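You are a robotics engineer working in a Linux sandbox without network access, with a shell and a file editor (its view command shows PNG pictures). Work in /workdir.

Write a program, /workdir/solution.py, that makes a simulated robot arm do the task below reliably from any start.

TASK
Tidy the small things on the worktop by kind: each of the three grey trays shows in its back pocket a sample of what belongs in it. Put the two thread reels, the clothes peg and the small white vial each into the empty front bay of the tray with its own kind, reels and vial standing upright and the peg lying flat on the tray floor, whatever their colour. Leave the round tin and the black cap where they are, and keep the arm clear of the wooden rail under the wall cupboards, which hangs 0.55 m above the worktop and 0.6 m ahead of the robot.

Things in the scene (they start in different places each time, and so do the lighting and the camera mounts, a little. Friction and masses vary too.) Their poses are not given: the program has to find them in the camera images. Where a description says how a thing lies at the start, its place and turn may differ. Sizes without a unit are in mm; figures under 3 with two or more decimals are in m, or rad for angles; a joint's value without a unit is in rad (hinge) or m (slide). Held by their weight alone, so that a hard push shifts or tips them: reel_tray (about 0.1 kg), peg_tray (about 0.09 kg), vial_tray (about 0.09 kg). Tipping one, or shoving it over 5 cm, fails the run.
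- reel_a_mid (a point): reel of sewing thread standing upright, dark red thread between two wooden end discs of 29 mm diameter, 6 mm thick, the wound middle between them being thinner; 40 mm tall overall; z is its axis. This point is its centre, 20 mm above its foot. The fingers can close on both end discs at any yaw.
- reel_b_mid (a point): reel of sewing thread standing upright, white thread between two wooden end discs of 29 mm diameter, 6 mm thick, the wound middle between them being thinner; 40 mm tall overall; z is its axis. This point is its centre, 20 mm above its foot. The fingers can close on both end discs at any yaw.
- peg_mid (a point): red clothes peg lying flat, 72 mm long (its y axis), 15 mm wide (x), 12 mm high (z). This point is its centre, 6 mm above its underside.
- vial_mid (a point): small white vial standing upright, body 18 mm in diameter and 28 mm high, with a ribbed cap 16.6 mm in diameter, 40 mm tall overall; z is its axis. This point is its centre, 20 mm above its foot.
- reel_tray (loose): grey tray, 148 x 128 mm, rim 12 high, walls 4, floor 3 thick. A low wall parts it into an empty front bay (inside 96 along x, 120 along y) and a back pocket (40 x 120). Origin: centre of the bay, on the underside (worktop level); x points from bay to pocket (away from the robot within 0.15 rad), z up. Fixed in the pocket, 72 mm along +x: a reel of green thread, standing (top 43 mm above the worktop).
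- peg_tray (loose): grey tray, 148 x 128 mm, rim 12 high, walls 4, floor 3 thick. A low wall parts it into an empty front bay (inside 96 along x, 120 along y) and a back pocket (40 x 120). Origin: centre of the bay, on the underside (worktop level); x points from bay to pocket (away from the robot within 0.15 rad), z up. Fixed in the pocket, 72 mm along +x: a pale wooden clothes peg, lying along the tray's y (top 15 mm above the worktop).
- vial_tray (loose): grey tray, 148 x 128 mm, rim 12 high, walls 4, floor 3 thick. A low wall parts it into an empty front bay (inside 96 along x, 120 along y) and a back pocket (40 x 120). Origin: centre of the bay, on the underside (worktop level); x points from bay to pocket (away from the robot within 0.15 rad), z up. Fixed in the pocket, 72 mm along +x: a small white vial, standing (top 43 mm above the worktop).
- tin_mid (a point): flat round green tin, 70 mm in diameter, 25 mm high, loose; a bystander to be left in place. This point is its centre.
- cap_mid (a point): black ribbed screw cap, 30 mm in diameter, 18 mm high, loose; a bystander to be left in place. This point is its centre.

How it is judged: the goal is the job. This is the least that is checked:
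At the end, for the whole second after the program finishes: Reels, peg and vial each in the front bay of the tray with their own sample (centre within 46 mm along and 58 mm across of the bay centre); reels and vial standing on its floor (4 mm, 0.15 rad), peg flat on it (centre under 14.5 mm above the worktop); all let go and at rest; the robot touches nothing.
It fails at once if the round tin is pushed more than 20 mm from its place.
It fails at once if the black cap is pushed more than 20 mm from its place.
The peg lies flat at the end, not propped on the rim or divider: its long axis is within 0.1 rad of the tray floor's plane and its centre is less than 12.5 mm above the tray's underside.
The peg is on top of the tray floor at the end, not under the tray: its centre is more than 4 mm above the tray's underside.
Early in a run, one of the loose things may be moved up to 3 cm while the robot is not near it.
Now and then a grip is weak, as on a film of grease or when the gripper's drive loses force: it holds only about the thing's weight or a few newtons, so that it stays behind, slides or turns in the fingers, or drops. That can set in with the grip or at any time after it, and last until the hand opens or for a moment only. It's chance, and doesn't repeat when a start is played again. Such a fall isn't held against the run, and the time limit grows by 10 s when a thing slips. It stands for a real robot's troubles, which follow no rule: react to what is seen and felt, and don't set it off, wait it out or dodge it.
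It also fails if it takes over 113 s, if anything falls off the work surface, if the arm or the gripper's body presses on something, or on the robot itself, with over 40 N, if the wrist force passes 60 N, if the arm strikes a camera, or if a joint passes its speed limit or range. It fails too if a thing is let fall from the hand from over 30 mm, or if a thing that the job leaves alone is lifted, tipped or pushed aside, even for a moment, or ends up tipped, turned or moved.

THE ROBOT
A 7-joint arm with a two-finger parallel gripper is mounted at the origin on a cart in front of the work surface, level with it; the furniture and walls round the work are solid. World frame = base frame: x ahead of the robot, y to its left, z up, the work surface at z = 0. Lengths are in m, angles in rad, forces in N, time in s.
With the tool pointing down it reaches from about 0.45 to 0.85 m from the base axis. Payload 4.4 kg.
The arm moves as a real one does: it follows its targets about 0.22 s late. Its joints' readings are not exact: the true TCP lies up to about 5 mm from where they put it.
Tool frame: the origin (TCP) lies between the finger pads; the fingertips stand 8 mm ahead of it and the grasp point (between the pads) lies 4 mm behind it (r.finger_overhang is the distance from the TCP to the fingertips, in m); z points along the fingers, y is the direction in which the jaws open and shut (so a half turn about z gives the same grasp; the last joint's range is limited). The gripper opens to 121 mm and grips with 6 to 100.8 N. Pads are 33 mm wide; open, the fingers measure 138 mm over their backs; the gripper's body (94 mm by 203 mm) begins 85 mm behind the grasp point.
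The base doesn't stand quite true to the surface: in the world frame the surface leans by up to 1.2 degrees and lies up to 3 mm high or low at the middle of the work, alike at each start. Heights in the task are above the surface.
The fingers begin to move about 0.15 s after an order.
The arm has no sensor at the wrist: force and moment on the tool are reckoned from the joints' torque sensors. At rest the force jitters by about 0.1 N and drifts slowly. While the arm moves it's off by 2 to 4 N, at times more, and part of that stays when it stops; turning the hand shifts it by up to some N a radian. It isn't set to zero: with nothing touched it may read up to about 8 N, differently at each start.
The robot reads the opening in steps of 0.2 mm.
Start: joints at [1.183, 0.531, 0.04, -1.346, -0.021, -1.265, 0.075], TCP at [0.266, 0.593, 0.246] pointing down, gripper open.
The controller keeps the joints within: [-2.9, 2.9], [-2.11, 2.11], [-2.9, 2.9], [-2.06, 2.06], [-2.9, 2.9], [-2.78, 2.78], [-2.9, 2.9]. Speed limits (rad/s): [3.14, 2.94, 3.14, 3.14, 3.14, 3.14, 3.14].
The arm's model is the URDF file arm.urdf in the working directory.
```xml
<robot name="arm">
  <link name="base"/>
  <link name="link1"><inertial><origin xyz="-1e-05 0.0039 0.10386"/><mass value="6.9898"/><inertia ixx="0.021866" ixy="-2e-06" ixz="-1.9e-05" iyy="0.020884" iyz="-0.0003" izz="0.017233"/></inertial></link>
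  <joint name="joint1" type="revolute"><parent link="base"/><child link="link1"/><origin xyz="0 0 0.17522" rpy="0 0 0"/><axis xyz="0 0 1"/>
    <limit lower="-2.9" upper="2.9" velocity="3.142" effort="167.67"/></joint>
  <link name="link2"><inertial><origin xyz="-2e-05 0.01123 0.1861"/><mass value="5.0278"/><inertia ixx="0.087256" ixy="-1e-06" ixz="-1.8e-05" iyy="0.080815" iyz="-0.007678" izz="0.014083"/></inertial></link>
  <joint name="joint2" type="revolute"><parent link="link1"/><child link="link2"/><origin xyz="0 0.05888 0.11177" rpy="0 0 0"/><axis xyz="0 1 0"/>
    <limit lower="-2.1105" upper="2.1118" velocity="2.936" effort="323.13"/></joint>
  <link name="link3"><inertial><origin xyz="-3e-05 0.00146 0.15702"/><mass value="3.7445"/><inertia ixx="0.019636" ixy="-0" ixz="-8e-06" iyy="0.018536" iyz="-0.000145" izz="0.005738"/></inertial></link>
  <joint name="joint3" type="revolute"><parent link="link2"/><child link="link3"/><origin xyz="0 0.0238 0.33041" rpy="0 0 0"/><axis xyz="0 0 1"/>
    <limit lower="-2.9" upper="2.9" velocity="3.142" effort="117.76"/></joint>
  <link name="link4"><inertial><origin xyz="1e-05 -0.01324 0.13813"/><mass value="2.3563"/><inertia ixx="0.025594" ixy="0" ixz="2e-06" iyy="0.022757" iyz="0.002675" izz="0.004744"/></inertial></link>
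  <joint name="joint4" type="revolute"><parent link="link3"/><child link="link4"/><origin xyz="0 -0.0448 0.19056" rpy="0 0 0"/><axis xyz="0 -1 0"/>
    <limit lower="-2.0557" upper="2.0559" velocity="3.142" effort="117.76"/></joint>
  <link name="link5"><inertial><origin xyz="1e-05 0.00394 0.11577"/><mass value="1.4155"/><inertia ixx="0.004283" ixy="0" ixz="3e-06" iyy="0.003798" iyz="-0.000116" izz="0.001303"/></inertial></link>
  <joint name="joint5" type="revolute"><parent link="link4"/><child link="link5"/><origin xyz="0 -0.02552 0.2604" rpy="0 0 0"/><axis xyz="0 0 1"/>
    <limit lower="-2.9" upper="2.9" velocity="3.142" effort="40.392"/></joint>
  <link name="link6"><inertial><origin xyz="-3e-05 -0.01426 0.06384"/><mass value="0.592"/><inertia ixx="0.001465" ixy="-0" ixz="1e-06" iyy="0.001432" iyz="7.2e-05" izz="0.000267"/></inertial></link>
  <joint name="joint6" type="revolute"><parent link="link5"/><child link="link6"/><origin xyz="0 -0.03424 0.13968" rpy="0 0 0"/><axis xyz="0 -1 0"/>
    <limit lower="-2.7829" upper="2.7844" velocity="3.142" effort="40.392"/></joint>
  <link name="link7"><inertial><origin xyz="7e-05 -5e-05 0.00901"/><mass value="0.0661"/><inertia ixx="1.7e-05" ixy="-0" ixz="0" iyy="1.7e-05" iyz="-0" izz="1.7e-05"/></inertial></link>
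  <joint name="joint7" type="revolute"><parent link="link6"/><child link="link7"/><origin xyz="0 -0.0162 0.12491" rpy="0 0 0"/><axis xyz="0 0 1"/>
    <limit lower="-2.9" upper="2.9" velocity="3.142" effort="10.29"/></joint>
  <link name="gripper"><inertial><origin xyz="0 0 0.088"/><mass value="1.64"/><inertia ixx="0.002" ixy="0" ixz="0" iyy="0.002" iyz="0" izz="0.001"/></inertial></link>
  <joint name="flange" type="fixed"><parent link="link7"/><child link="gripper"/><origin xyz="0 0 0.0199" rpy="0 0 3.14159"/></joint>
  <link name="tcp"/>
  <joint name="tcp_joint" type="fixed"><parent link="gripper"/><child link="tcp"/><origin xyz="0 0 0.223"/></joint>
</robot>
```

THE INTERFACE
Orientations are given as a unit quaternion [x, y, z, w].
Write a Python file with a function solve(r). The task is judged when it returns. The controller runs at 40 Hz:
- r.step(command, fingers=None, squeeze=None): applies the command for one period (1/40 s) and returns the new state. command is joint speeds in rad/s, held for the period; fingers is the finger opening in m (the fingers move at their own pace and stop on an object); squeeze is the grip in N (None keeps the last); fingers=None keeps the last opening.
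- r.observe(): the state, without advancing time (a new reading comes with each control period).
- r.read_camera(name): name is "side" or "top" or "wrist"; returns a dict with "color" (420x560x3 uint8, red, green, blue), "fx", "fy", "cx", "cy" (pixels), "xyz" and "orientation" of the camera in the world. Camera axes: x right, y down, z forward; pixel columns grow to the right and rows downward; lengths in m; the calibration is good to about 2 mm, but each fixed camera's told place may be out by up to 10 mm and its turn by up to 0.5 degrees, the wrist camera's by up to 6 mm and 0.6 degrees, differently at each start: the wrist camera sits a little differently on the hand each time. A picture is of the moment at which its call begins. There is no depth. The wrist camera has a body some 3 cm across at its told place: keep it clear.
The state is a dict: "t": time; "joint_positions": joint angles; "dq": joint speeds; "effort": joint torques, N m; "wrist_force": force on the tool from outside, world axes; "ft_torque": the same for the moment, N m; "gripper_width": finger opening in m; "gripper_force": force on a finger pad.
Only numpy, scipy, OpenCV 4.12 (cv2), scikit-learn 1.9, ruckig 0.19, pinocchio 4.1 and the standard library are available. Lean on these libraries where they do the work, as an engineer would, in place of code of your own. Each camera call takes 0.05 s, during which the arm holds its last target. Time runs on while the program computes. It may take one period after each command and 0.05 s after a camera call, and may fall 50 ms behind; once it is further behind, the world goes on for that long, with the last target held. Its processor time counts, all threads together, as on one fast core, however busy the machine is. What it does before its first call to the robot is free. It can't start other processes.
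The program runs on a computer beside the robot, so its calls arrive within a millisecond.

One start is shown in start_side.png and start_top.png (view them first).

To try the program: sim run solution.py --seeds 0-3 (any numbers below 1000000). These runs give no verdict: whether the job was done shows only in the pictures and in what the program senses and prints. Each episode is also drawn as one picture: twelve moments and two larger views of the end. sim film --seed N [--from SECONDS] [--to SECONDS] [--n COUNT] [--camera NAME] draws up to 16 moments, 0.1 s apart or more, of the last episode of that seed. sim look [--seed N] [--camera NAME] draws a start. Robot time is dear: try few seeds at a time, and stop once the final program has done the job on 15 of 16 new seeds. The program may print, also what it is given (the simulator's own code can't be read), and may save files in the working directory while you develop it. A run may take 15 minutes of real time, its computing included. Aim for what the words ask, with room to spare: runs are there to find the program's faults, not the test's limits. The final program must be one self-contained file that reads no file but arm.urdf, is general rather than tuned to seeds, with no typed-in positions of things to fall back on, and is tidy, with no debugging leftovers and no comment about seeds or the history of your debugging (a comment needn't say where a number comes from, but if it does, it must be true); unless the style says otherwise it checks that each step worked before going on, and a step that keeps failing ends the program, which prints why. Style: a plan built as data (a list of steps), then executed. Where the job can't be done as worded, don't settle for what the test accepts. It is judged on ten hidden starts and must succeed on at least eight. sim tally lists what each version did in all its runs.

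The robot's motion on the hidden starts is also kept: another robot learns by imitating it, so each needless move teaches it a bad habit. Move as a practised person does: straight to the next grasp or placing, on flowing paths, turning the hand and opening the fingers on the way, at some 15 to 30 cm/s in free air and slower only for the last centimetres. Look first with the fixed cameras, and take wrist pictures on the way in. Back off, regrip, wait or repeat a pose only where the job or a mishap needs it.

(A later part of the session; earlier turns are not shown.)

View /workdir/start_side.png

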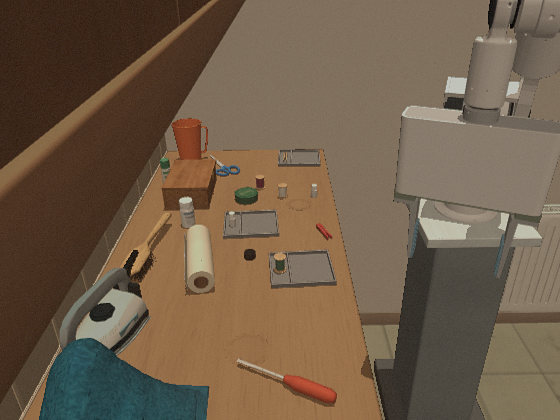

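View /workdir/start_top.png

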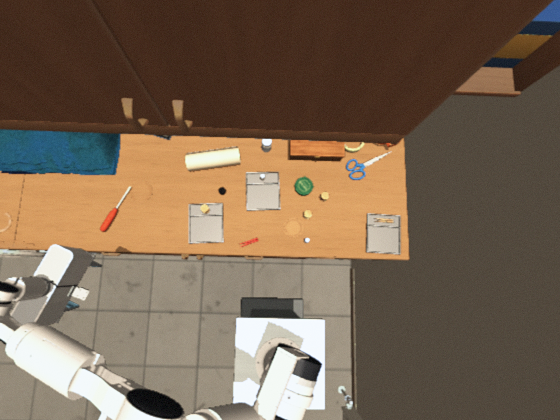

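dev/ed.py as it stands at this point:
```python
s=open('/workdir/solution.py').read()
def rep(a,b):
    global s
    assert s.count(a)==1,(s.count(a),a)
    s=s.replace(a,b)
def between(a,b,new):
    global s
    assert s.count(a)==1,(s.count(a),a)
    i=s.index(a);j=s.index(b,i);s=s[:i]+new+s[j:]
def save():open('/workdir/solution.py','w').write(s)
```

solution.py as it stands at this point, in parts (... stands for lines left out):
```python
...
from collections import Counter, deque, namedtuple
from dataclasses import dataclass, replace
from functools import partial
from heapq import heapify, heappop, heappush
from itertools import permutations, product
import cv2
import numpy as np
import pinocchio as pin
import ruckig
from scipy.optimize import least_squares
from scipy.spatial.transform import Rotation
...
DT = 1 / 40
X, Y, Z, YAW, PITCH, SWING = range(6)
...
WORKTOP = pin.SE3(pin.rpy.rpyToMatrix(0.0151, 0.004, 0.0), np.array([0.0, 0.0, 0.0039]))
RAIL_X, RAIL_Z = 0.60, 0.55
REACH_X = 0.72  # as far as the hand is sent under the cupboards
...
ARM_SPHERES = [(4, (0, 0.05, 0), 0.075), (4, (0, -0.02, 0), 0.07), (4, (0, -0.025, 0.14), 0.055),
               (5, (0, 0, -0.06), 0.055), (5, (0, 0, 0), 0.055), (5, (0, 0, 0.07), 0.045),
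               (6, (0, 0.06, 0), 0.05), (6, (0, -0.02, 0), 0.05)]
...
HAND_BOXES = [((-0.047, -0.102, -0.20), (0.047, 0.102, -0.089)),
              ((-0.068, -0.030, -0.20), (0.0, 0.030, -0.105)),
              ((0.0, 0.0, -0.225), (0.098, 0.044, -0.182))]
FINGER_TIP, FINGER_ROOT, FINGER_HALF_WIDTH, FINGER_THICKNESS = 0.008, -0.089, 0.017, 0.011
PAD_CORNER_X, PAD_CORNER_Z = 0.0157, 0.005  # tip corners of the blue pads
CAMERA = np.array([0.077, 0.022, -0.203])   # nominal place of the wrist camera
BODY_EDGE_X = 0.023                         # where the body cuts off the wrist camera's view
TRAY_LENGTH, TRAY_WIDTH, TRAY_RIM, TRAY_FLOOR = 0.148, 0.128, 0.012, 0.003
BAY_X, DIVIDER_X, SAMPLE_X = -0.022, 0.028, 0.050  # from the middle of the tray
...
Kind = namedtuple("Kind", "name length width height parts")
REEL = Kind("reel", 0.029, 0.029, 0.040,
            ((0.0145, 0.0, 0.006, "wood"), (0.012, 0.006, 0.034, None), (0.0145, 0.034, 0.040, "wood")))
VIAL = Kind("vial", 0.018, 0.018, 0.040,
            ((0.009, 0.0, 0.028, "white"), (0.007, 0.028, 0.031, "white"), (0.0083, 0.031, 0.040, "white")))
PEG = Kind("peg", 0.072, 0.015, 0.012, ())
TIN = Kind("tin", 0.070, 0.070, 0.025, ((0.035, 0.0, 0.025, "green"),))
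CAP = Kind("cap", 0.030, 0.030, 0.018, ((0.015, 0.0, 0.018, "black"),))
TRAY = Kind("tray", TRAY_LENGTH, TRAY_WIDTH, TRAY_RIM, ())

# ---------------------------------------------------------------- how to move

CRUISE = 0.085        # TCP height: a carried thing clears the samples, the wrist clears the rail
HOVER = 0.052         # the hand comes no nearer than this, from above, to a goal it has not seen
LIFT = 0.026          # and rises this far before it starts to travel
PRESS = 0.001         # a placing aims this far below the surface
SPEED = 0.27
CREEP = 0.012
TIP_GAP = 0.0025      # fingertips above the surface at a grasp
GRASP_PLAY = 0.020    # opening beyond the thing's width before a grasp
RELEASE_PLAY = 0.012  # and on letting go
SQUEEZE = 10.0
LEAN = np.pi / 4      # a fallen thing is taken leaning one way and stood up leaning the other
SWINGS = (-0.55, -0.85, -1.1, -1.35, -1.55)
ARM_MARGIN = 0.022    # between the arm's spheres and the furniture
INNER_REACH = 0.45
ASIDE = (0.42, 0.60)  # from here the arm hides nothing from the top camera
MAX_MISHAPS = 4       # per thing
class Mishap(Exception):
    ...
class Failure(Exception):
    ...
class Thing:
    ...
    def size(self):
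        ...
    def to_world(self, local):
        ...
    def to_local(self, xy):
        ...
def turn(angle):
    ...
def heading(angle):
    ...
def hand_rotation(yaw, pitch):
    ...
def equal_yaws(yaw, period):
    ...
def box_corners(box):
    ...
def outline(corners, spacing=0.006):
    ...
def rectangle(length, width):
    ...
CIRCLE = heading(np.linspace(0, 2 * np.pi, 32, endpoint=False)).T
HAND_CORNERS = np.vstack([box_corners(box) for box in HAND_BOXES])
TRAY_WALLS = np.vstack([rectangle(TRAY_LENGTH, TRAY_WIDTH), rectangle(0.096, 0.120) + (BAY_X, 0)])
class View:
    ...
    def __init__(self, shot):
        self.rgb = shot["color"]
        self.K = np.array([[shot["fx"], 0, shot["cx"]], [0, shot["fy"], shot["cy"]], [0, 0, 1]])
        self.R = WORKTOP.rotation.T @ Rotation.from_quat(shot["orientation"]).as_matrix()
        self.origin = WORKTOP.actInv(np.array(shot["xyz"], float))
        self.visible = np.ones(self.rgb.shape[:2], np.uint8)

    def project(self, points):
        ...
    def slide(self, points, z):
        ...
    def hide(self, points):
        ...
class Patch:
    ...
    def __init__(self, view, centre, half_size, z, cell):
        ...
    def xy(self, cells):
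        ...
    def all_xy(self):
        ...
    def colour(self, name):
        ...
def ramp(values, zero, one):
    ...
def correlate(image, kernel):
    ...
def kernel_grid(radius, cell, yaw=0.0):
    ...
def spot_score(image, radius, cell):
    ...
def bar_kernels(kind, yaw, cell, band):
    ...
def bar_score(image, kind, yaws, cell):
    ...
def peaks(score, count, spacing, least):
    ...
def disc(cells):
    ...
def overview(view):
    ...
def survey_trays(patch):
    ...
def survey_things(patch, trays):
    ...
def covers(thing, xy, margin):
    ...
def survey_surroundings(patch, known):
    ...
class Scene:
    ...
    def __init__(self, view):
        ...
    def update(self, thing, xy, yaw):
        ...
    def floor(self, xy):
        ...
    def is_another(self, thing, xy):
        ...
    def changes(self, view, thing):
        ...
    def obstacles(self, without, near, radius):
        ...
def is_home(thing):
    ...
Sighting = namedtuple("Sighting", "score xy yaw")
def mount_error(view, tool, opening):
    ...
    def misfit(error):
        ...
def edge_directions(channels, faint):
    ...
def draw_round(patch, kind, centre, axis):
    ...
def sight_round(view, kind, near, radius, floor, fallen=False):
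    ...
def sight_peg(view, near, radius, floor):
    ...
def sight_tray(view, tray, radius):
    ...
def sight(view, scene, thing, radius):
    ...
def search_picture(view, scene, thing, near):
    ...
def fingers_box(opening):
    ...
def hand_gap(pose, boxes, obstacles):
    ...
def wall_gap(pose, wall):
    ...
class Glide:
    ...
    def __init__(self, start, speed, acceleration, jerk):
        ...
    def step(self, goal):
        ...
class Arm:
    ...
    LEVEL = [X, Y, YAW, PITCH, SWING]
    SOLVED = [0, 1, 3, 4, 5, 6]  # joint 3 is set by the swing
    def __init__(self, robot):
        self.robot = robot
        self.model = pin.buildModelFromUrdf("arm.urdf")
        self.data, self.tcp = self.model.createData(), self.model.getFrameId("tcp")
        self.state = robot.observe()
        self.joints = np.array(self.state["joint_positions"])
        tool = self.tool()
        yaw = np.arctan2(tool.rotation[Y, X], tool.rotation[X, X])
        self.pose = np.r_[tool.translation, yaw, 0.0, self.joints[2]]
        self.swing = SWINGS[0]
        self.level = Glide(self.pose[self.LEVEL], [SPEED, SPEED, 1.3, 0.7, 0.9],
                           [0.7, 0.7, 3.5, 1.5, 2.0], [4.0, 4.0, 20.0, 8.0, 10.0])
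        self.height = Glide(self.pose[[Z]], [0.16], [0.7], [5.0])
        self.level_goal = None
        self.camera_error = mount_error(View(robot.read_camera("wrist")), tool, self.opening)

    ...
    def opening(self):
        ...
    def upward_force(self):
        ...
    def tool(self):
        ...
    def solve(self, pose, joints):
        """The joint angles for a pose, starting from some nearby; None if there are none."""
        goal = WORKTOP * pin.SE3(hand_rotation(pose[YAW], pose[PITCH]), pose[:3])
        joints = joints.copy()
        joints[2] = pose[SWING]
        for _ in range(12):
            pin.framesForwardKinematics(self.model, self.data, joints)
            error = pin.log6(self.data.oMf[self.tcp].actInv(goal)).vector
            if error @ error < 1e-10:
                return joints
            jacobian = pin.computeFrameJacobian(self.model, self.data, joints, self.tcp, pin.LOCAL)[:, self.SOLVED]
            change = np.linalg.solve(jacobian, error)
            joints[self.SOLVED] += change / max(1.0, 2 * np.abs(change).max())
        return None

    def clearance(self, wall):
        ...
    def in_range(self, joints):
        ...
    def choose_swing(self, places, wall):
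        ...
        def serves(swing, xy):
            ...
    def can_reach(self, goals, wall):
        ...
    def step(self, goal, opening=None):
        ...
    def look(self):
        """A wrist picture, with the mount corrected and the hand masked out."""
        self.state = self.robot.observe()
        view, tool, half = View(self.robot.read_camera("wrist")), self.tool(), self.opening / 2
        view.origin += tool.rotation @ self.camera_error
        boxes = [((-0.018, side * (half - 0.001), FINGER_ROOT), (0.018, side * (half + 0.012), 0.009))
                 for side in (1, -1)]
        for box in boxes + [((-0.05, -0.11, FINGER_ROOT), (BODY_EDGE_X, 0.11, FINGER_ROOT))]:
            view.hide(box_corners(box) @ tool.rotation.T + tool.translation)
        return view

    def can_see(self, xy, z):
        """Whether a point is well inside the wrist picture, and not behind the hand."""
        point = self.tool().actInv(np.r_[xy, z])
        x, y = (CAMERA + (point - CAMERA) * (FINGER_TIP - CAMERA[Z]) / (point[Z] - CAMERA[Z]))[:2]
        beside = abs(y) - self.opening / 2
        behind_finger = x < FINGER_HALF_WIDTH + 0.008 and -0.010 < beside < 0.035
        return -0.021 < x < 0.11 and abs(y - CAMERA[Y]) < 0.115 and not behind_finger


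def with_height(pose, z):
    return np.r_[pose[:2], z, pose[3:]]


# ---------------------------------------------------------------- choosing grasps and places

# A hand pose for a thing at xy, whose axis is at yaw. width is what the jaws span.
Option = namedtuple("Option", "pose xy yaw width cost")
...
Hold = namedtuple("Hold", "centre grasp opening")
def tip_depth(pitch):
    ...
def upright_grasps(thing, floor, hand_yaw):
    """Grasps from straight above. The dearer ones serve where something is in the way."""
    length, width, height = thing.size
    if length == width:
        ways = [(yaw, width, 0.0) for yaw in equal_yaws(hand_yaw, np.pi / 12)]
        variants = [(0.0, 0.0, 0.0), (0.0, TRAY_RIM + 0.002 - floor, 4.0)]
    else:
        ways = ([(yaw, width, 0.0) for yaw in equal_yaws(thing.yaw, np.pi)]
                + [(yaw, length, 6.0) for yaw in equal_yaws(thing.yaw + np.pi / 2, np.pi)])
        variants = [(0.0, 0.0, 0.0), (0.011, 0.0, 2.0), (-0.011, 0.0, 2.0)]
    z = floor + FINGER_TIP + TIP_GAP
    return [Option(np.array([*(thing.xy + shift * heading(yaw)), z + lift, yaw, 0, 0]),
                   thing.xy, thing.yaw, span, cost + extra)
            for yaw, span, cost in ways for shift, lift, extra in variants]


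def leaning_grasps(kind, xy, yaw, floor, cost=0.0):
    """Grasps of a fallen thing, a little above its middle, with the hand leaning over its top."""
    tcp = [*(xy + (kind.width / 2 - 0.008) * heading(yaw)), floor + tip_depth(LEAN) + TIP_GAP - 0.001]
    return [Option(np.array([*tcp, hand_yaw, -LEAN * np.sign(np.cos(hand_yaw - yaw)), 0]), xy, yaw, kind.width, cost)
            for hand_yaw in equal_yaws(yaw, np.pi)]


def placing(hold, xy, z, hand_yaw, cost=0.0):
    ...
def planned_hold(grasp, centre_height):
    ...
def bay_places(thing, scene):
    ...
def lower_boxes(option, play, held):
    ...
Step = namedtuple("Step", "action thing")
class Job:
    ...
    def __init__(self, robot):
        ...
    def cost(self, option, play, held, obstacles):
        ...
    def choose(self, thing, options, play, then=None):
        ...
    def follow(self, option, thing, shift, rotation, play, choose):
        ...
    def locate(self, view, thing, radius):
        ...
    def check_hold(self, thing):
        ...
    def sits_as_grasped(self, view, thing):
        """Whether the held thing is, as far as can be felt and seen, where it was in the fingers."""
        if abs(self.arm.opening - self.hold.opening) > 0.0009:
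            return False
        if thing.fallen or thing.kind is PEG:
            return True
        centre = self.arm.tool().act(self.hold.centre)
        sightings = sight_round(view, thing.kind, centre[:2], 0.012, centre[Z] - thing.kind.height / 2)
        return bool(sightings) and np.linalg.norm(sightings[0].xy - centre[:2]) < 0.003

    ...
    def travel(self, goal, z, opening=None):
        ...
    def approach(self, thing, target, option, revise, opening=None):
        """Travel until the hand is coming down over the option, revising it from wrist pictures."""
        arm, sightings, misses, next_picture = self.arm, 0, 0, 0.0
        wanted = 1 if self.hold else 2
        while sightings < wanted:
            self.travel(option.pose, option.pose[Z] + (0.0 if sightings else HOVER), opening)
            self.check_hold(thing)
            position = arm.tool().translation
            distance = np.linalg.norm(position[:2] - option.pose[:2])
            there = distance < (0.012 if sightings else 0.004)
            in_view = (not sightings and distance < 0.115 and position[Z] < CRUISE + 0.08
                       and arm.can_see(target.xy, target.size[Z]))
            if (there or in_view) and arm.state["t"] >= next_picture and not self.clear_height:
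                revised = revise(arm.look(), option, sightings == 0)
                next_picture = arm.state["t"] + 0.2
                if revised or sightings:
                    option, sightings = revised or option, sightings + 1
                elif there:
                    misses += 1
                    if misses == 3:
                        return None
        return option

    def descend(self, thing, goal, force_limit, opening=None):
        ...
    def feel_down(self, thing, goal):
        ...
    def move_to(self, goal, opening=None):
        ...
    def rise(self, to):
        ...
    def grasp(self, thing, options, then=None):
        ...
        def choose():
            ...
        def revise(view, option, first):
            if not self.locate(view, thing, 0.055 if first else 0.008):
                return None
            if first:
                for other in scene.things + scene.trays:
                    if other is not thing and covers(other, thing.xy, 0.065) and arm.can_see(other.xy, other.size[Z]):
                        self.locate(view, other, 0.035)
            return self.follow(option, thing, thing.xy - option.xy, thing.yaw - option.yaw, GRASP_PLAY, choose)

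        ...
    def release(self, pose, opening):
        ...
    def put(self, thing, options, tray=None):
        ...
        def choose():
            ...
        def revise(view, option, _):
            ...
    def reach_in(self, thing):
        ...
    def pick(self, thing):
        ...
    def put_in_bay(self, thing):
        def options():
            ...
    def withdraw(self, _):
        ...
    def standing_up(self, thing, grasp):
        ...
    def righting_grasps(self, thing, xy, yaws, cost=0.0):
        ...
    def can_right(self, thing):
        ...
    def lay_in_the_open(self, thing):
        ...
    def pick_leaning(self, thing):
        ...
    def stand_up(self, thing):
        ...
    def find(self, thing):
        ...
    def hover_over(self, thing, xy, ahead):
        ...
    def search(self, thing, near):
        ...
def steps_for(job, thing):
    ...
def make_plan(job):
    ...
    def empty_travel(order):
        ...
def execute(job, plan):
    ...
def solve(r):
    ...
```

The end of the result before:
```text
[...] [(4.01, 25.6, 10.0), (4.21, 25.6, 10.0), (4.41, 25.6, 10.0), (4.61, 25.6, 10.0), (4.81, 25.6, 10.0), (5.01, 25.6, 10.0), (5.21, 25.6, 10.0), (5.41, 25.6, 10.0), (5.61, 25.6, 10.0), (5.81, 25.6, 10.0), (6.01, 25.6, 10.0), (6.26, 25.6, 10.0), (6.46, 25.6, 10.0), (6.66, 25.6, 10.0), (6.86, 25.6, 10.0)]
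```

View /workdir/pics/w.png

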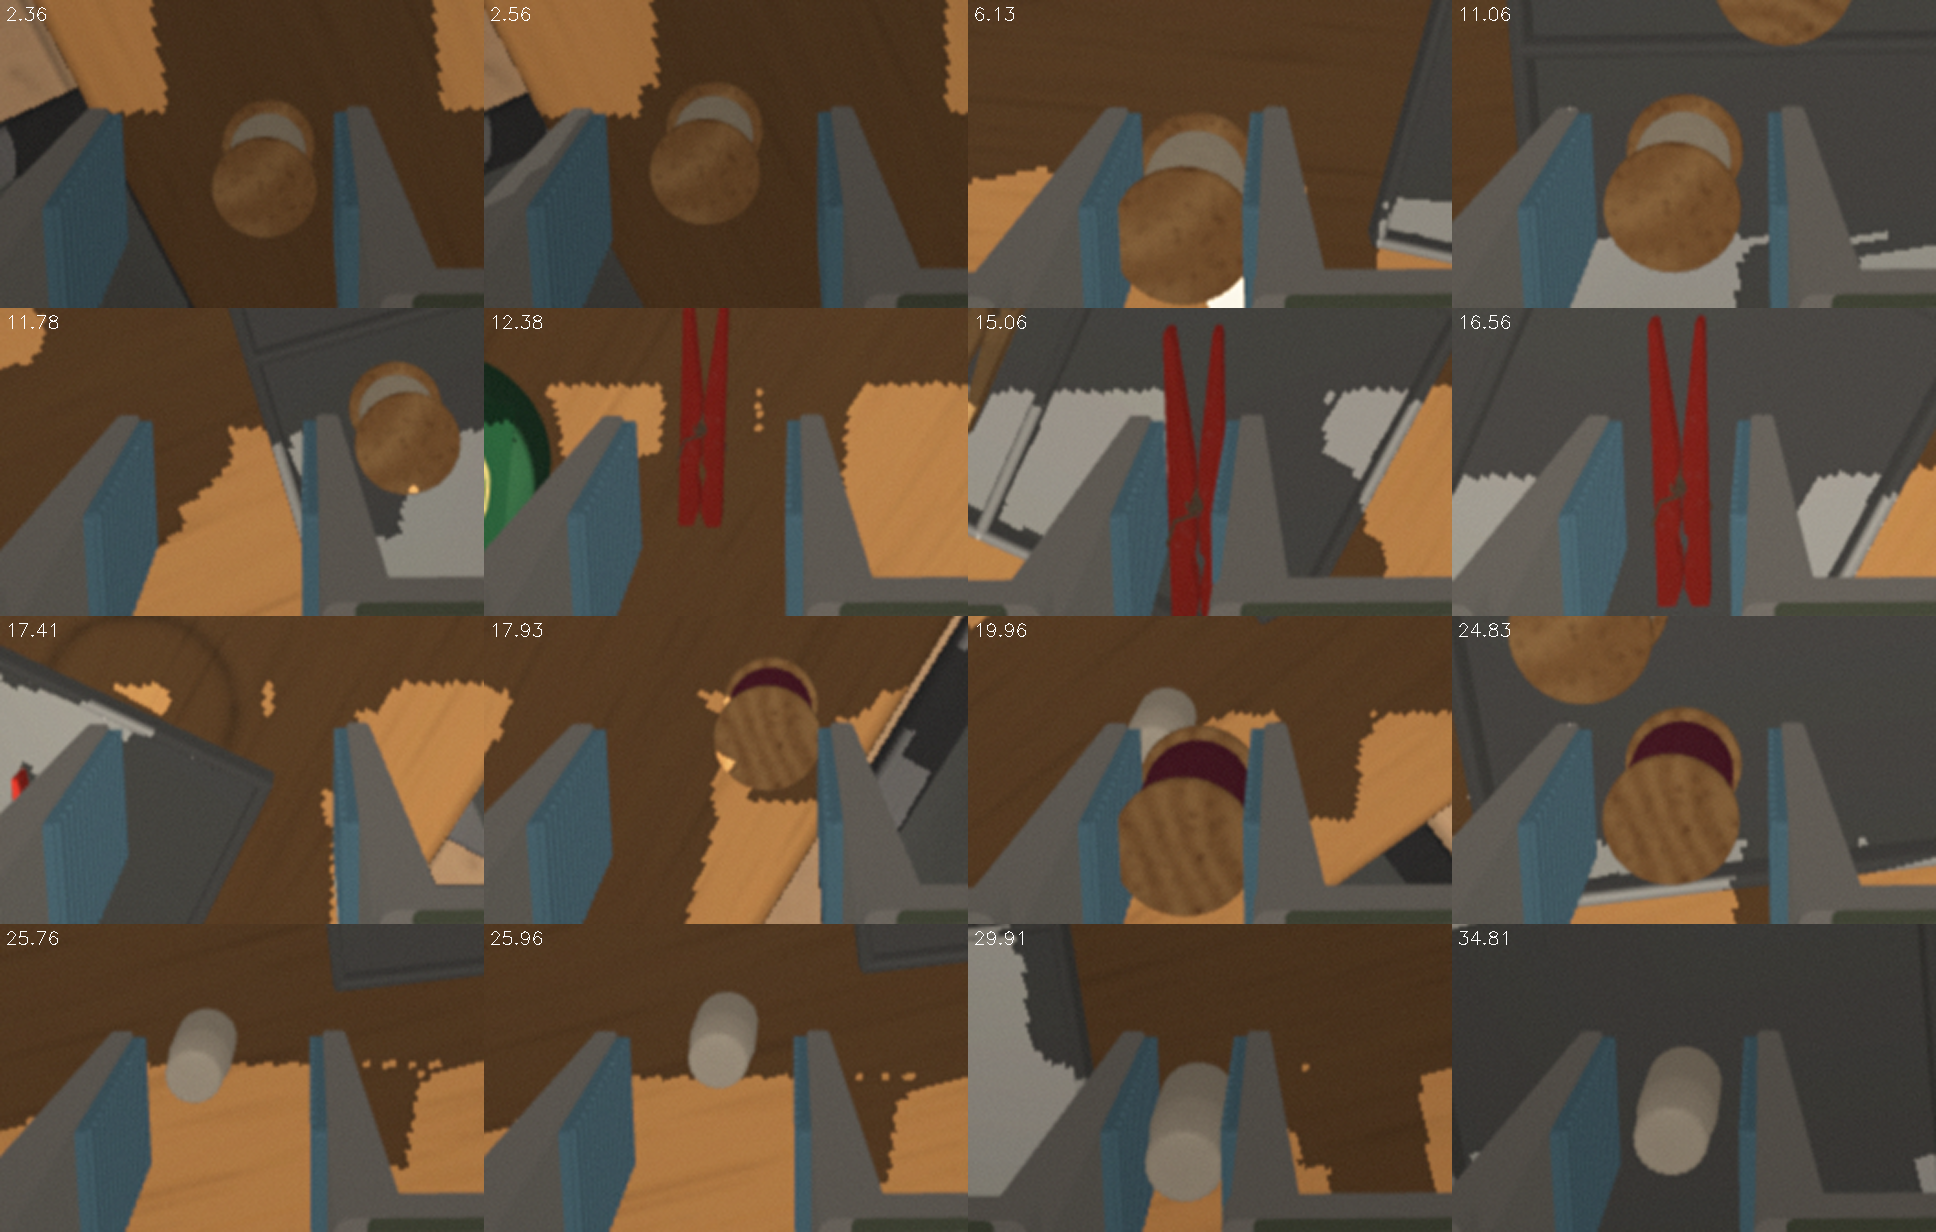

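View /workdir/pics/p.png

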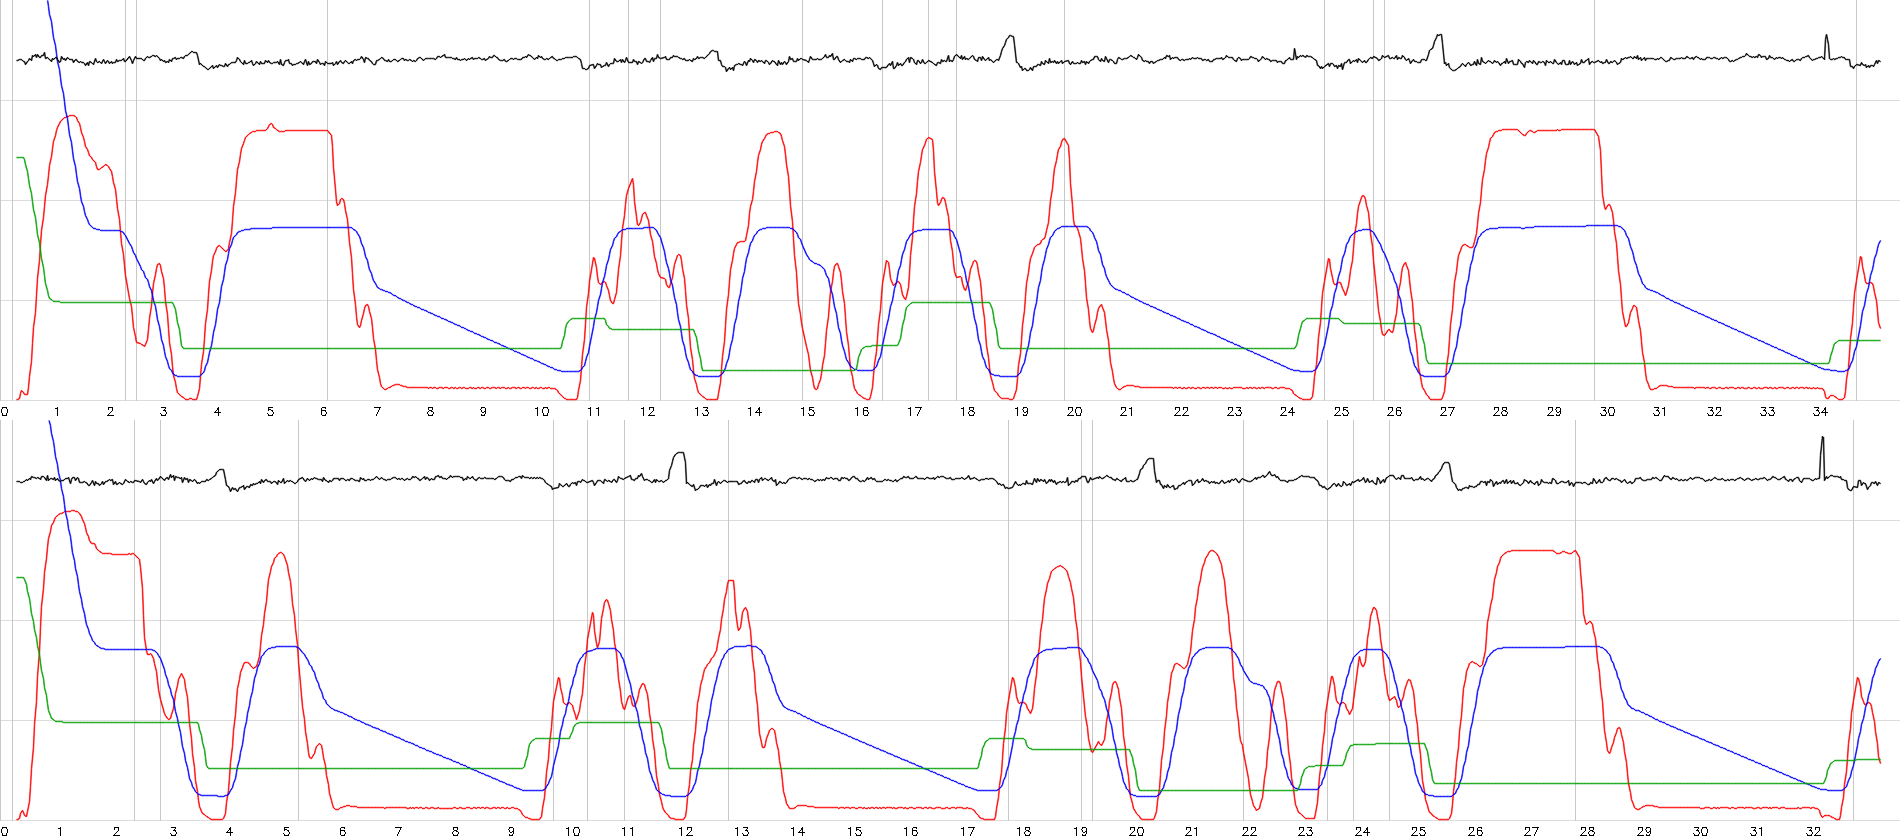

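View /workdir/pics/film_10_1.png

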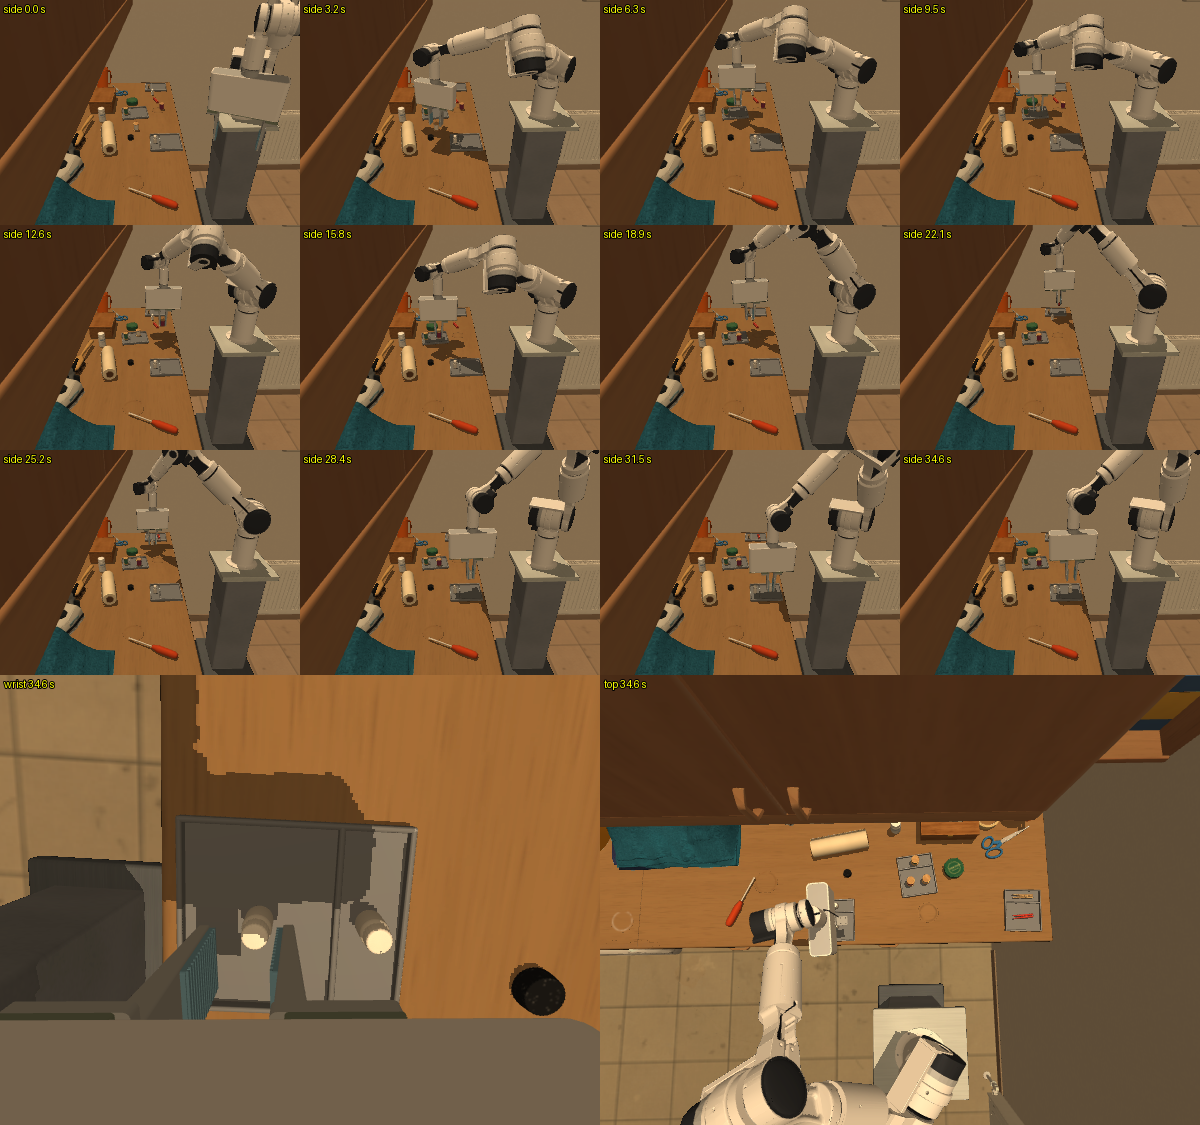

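```bash
cd /workdir; python3 - <<'E'
import sys;sys.path.insert(0,'dev')
from ed import *
rep('''        self.camera_error = mount_error(View(robot.read_camera("wrist")), tool, self.opening)
''','''        view = View(robot.read_camera("wrist"))
        self.tool_in_camera = pin.SE3(view.R, view.origin).actInv(tool)
        self.camera_error = mount_error(view, tool, self.opening)
''')
rep('''        self.state = self.robot.observe()
        view, tool, half = View(self.robot.read_camera("wrist")), self.tool(), self.opening / 2
''','''        view, half = View(self.robot.read_camera("wrist")), self.opening / 2
        view.tool = tool = pin.SE3(view.R, view.origin) * self.tool_in_camera
''')
rep('''        self.visible = np.ones(self.rgb.shape[:2], np.uint8)
''','''        self.visible = np.ones(self.rgb.shape[:2], np.uint8)
        self.tool = None  # for a wrist picture, the tool frame at that moment
''')
rep("centre = self.arm.tool().act(self.hold.centre)","centre = view.tool.act(self.hold.centre)")
between('''    def can_see(self''','''

def with_height''','''    def can_see(self, thing):
        """Whether enough of a thing is inside the wrist picture, and not behind the hand."""
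        tool = self.tool()
        xy = thing.to_world(rectangle(TRAY_LENGTH, TRAY_WIDTH) if thing.kind is TRAY else [(0, 0)])
        rays = (np.column_stack([xy, np.full(len(xy), thing.size[Z])]) - tool.translation) @ tool.rotation - CAMERA
        x, y, _ = (CAMERA + rays * (FINGER_TIP - CAMERA[Z]) / rays[:, Z:]).T
        beside = np.abs(y) - self.opening / 2
        behind_finger = (x < FINGER_HALF_WIDTH + 0.008) & (beside > -0.010) & (beside < 0.035)
        return np.mean((x > -0.021) & (x < 0.11) & (np.abs(y - CAMERA[Y]) < 0.115) & ~behind_finger) > 0.3
''')
rep('''            in_view = (not sightings and distance < 0.115 and position[Z] < CRUISE + 0.08
                       and arm.can_see(target.xy, target.size[Z]))''','''            in_view = not sightings and distance < 0.115 and position[Z] < CRUISE + 0.08 and arm.can_see(target)''')
rep("arm.can_see(other.xy, other.size[Z])","arm.can_see(other)")
rep("CREEP = 0.012","CREEP = 0.018")
rep("TIP_GAP = 0.0025      # fingertips above the surface at a grasp\n","""RIDE = 0.001          # the hand settles about this far above its target
TIP_GAP = 0.0025      # fingertips above the surface when grasping a low thing
""")
rep("PRESS = 0.001 ","PRESS = 0.0003")
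rep("hand_rotation(pose[YAW], pose[PITCH]), pose[:3])","hand_rotation(pose[YAW], pose[PITCH]), pose[:3] - (0, 0, RIDE))")
rep("np.r_[tool.translation, yaw, 0.0, self.joints[2]]","np.r_[tool.translation + (0, 0, RIDE), yaw, 0.0, self.joints[2]]")
rep("variants = [(0.0, 0.0, 0.0), (0.0, TRAY_RIM + 0.002 - floor, 4.0)]","variants = [(0.0, 0.004, 0.0), (0.0, TRAY_RIM + 0.002 - floor, 4.0)]")
rep("floor + tip_depth(LEAN) + TIP_GAP - 0.001]","floor + tip_depth(LEAN) + TIP_GAP / 3]")
save()
E
cat solution.py dev/harness.py > trial.py; sim run trial.py --seeds 2-5 | grep -v "^    0.2. reach_in"
```

```text
seed 2: ran (31.57 s, 0.19 s of it while the program computed)
  peaks (forces smoothed over 0.04 s; joint_speed as a share of its limit): {'wrist_N': 8.1, 'joint_speed': 0.37}
  printed:
          end [0.265, 0.596, 0.235, 1.149, 0.0, 0.04] w 121.1 (False, array([0.514, 0.237]), np.float64(0.87), array([0.024, 0.26 ]))
    0.24 pick peg
          2.02 see peg 1.00 [-3.8 17.7]
          2.79 see peg 1.00 [0.5 3. ]
          end [0.511, 0.258, 0.01, 0.879, 0.0, -1.35] w 14.9 [-0.7  0.   4.8]
    3.77 put_in_bay peg
          5.34 see peg tray 0.30 [ -8. -18.]
          6.97 see peg 1.00 [2.1 2.9]
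          end [0.448, -0.017, 0.056, 0.879, -0.0, -1.35] w 27.0 (False, array([ 0.45 , -0.015]), np.float64(0.87), array([0.002, 0.003]))
    6.97 pick vial
          7.97 see vial 0.77 [  0.  -14.7]
          7.97 see peg tray 0.81 [ 0. -2.]
          8.42 see vial 0.73 [-0.7  0.7]
          end [0.496, -0.13, 0.014, 1.403, 0.0, -1.35] w 18.1 [-0.4 -0.  -5.4]
    9.32 put_in_bay vial
          10.62 see vial tray 0.42 [-4. -2.]
    the vial may have moved in the fingers: lowering it by feel
          14.07 see vial 0.67 [0. 0.]
          end [0.475, -0.308, 0.06, 1.141, -0.0, -1.35] w 29.9 (False, array([ 0.474, -0.309]), np.float64(-0.26), array([0., 0.]))
    14.07 pick reel 2
          14.59 see reel 2 0.66 [-1.6 -0.8]
          14.59 see vial tray 0.61 [2. 0.]
          15.17 see reel 2 0.69 [-1.6  0. ]
          end [0.491, -0.183, 0.014, 1.141, 0.0, -1.35] w 26.1 [-0.2 -0.  -5.3]
    16.04 put_in_bay reel 2
          18.67 see reel tray 0.77 [ 2. -2.]
          20.34 see reel 2 0.82 [-0.8 -1.6]
          end [0.451, 0.408, 0.06, 1.403, -0.0, -1.35] w 41.0 (False, array([0.45 , 0.406]), np.float64(0.26), array([-0.001,  0.026]))
    20.34 pick reel 1
          22.74 see reel 1 0.67 [-2.4 -5.6]
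          22.94 see reel 1 0.58 [-0.8  0.8]
          end [0.649, -0.073, 0.014, 1.403, 0.0, -1.35] w 25.8 [-0.4 -0.  -5.1]
    23.84 put_in_bay reel 1
          25.99 see reel tray 0.52 [0. 2.]
    the reel 1 may have moved in the fingers: lowering it by feel
          29.82 see reel 1 0.73 [0.  0.8]
          end [0.443, 0.354, 0.06, 1.403, -0.0, -1.35] w 41.0 (False, array([0.443, 0.355]), np.float64(0.0), array([-0.   , -0.027]))
    29.82 withdraw None
          end [0.443, 0.354, 0.085, 1.403, -0.0, -1.35] w 41.0 
    done: the reels, the peg and the vial were each seen in their bays
    log 80dfb9
seed 3: ran (32.46 s, 0.18 s of it while the program computed)
  peaks (forces smoothed over 0.04 s; joint_speed as a share of its limit): {'wrist_N': 7.8, 'joint_speed': 0.41}
  printed:
          end [0.265, 0.596, 0.235, 1.149, 0.0, 0.04] w 121.1 (False, array([0.399, 0.21 ]), 0.0, array([-0.11 ,  0.182]))
    0.23 pick reel 1
          2.36 see reel 1 0.59 [-3.2  5.6]
          2.56 see reel 1 0.64 [0. 0.]
          end [0.395, 0.216, 0.014, 1.149, 0.0, -1.35] w 25.8 [-0.8 -0.  -5.2]
    3.48 put_in_bay reel 1
          4.76 see reel tray 0.39 [-2.  6.]
    the reel 1 may have moved in the fingers: lowering it by feel
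          8.51 see reel 1 0.72 [0.8 0. ]
          end [0.511, 0.017, 0.06, 1.411, -0.0, -1.35] w 41.0 (False, array([0.512, 0.016]), np.float64(0.26), array([ 0.001, -0.028]))
    8.51 pick peg
          10.11 see peg 1.00 [-3.9 -2.6]
          10.11 see vial 0.61 [2.1 2.1]
          10.11 see reel tray 0.49 [ 2. -4.]
          10.31 see peg 1.00 [ 0.3 -0.1]
          end [0.503, -0.081, 0.01, 0.225, 0.0, -1.35] w 14.9 [-0.7 -0.   4.8]
    11.33 put_in_bay peg
          12.71 see peg tray 0.60 [-2.  4.]
          14.36 see peg None
          14.78 see peg 1.00 [0.7 1.2]
          end [0.524, -0.331, 0.085, 0.225, -0.0, -1.35] w 27.0 (False, array([ 0.524, -0.33 ]), np.float64(0.21), array([0.001, 0.013]))
    14.78 pick reel 2
          15.33 see reel 2 0.54 [0.8 3.2]
          15.91 see reel 2 0.57 [ 0.  -0.8]
          end [0.547, -0.2, 0.014, 0.225, 0.0, -1.35] w 25.4 [-0.7 -0.  -5.2]
    16.78 put_in_bay reel 2
          18.21 see reel tray 0.68 [-2.  2.]
    the reel 2 may have moved in the fingers: lowering it by feel
          22.03 see reel 2 0.73 [ 0.  -0.8]
          end [0.511, 0.071, 0.06, 1.534, -0.0, -1.35] w 41.0 (False, array([0.51, 0.07]), np.float64(1.31), array([-0.   ,  0.027]))
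    22.03 pick vial
          23.26 see vial 0.64 [-0.7 -1.4]
          23.46 see vial 0.69 [0.7 2.1]
          end [0.495, -0.145, 0.014, 1.534, 0.0, -1.35] w 18.1 [-0.3 -0.  -5.3]
    24.33 put_in_bay vial
          26.98 see vial tray 0.56 [ 6. -4.]
    the vial may have moved in the fingers: lowering it by feel
          30.73 see vial 0.67 [ 0.7 -0.7]
          end [0.469, 0.447, 0.06, 1.534, -0.0, -1.35] w 29.9 (False, array([0.47 , 0.446]), np.float64(0.0), array([ 0.001, -0.001]))
    30.73 withdraw None
          end [0.469, 0.447, 0.085, 1.534, -0.0, -1.35] w 30.1 
    done: the reels, the peg and the vial were each seen in their bays
    log 201e0f
seed 4: ran (30.33 s, 0.18 s of it while the program computed)
  peaks (forces smoothed over 0.04 s; joint_speed as a share of its limit): {'wrist_N': 8.34, 'joint_speed': 0.25}
  printed:
          end [0.41, 0.239, 0.085, 1.149, 0.0, -0.424] w 35.0 (False, array([ 0.496, -0.123]), np.float64(0.0), array([ 0.076, -0.226]))
    1.98 pick peg
          3.18 see peg 1.00 [ 3.5 -4.7]
          3.71 see peg 1.00 [0.  0.7]
          end [0.5, -0.127, 0.01, -0.069, 0.0, -0.55] w 14.9 [-0.9 -0.   5. ]
    4.58 put_in_bay peg
          5.98 see peg tray 0.56 [0. 0.]
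          7.56 see peg None
          7.98 see peg 1.00 [0.9 0.3]
          end [0.452, 0.105, 0.085, -0.069, -0.0, -0.55] w 27.0 (False, array([0.452, 0.106]), np.float64(-0.1), array([0.001, 0.   ]))
    7.98 pick vial
          8.51 see vial 0.70 [1.4 0. ]
          8.51 see peg tray 0.66 [0. 0.]
          9.11 see vial 0.76 [ 2.1 -0.7]
          end [0.497, -0.018, 0.014, -0.069, 0.0, -0.55] w 18.1 [-0.9  0.  -5.1]
    9.93 put_in_bay vial
          11.58 see vial tray 0.83 [ 6. -2.]
    the vial may have moved in the fingers: lowering it by feel
          15.41 see vial 0.63 [ 1.4 -1.4]
          end [0.535, -0.351, 0.064, 0.0, -0.0, -0.55] w 29.9 (False, array([ 0.536, -0.352]), np.float64(0.07), array([0.001, 0.021]))
    15.41 pick reel 2
          15.86 see reel 2 0.57 [1.6 1.6]
          16.51 see reel 2 0.45 [0. 0.]
          end [0.531, -0.233, 0.014, 0.0, 0.0, -0.55] w 26.1 [-1.  -0.  -5.1]
    17.36 put_in_bay reel 2
          19.88 see reel tray 0.43 [-8. 16.]
    the reel 2 may have moved in the fingers: lowering it by feel
          23.76 see reel 2 0.74 [0.8 0. ]
          end [0.45, 0.343, 0.06, 0.0, -0.0, -0.55] w 41.0 (False, array([0.45 , 0.343]), np.float64(0.0), array([-0.02 , -0.011]))
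    23.76 pick reel 1
          24.51 see reel 1 0.58 [-1.6  0. ]
          24.51 see reel tray 0.59 [0. 2.]
          24.98 see reel 1 0.52 [ 0.8 -0.8]
          end [0.572, 0.21, 0.014, -0.262, 0.0, -0.55] w 25.8 [-0.6  0.  -5. ]
    25.86 put_in_bay reel 1
          26.93 see reel tray 0.34 [2. 0.]
          28.63 see reel 1 0.76 [ 0.  -0.8]
          end [0.491, 0.37, 0.064, 0.0, -0.0, -0.55] w 41.0 (False, array([0.491, 0.369]), np.float64(0.26), array([0.016, 0.019]))
    28.63 withdraw None
          end [0.491, 0.37, 0.085, 0.0, -0.0, -0.55] w 41.0 
    done: the reels, the peg and the vial were each seen in their bays
    log c39ed2
seed 5: ran (27.56 s, 0.18 s of it while the program computed)
  peaks (forces smoothed over 0.04 s; joint_speed as a share of its limit): {'wrist_N': 7.06, 'joint_speed': 0.38}
  printed:
          end [0.407, 0.219, 0.085, 1.149, 0.0, -1.081] w 49.0 (False, array([ 0.428, -0.184]), 0.0, array([-0.036,  0.163]))
    2.06 pick reel 2
          3.71 see reel 2 0.57 [0.8 0. ]
          3.91 see reel 2 0.59 [0.  0.8]
          end [0.428, -0.183, 0.014, 1.149, 0.0, -1.35] w 26.1 [-0.4 -0.  -5.3]
    4.81 put_in_bay reel 2
          6.03 see reel tray 0.46 [0. 0.]
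          7.88 see reel 2 0.72 [0.  0.8]
          end [0.431, -0.327, 0.06, -0.16, -0.0, -1.35] w 41.0 (False, array([ 0.431, -0.326]), np.float64(-1.31), array([-0.022,  0.022]))
    7.88 pick reel 1
          8.86 see reel 1 0.58 [ 1.6 -0.8]
          9.38 see reel 1 0.61 [-1.6  0.8]
          end [0.643, -0.228, 0.014, -0.16, 0.0, -1.35] w 25.8 [-0.6  0.  -5. ]
    10.23 put_in_bay reel 1
          11.48 see reel tray 0.35 [ 2. -2.]
          13.03 see reel 1 0.76 [0.8 0. ]
          end [0.477, -0.332, 0.06, -0.16, -0.0, -1.35] w 41.0 (False, array([ 0.477, -0.332]), np.float64(0.0), array([0.023, 0.021]))
    13.03 pick vial
          14.01 see vial 0.70 [0.7 1.4]
          14.53 see vial 0.67 [-0.7 -0.7]
          end [0.452, -0.101, 0.014, -0.16, 0.0, -1.35] w 18.1 [-0.7 -0.  -5.2]
    15.38 put_in_bay vial
          16.26 see vial tray 0.74 [ 0. -2.]
    the vial may have moved in the fingers: lowering it by feel
          20.01 see vial 0.58 [ 0. -0.]
          end [0.509, 0.0, 0.06, -0.16, -0.0, -1.35] w 29.9 (False, array([0.508, 0.   ]), np.float64(0.0), array([ 0., -0.]))
    20.01 pick peg
          20.76 see peg 1.00 [ 19.6 -14.3]
          21.56 see peg 1.00 [-2.3 -0.1]
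          end [0.619, 0.139, 0.01, 0.371, 0.0, -1.35] w 14.9 [-0.6  0.   4.8]
    22.58 put_in_bay peg
          24.08 see peg tray 0.57 [0. 2.]
          25.76 see peg None
          26.18 see peg 1.00 [0.7 0.4]
          end [0.503, 0.41, 0.085, 0.371, -0.0, -1.35] w 27.0 (False, array([0.503, 0.41 ]), np.float64(0.34), array([0.001, 0.   ]))
    26.18 withdraw None
          end [0.503, 0.41, 0.085, 0.371, -0.0, -1.35] w 27.0 
    done: the reels, the peg and the vial were each seen in their bays
    log 064e38
seed 2 drawn, picture: /workdir/pics/film_14_2.png
seed 3 drawn, picture: /workdir/pics/film_14_3.png
seed 4 drawn, picture: /workdir/pics/film_14_4.png
seed 5 drawn, picture: /workdir/pics/film_14_5.png
4 run
```

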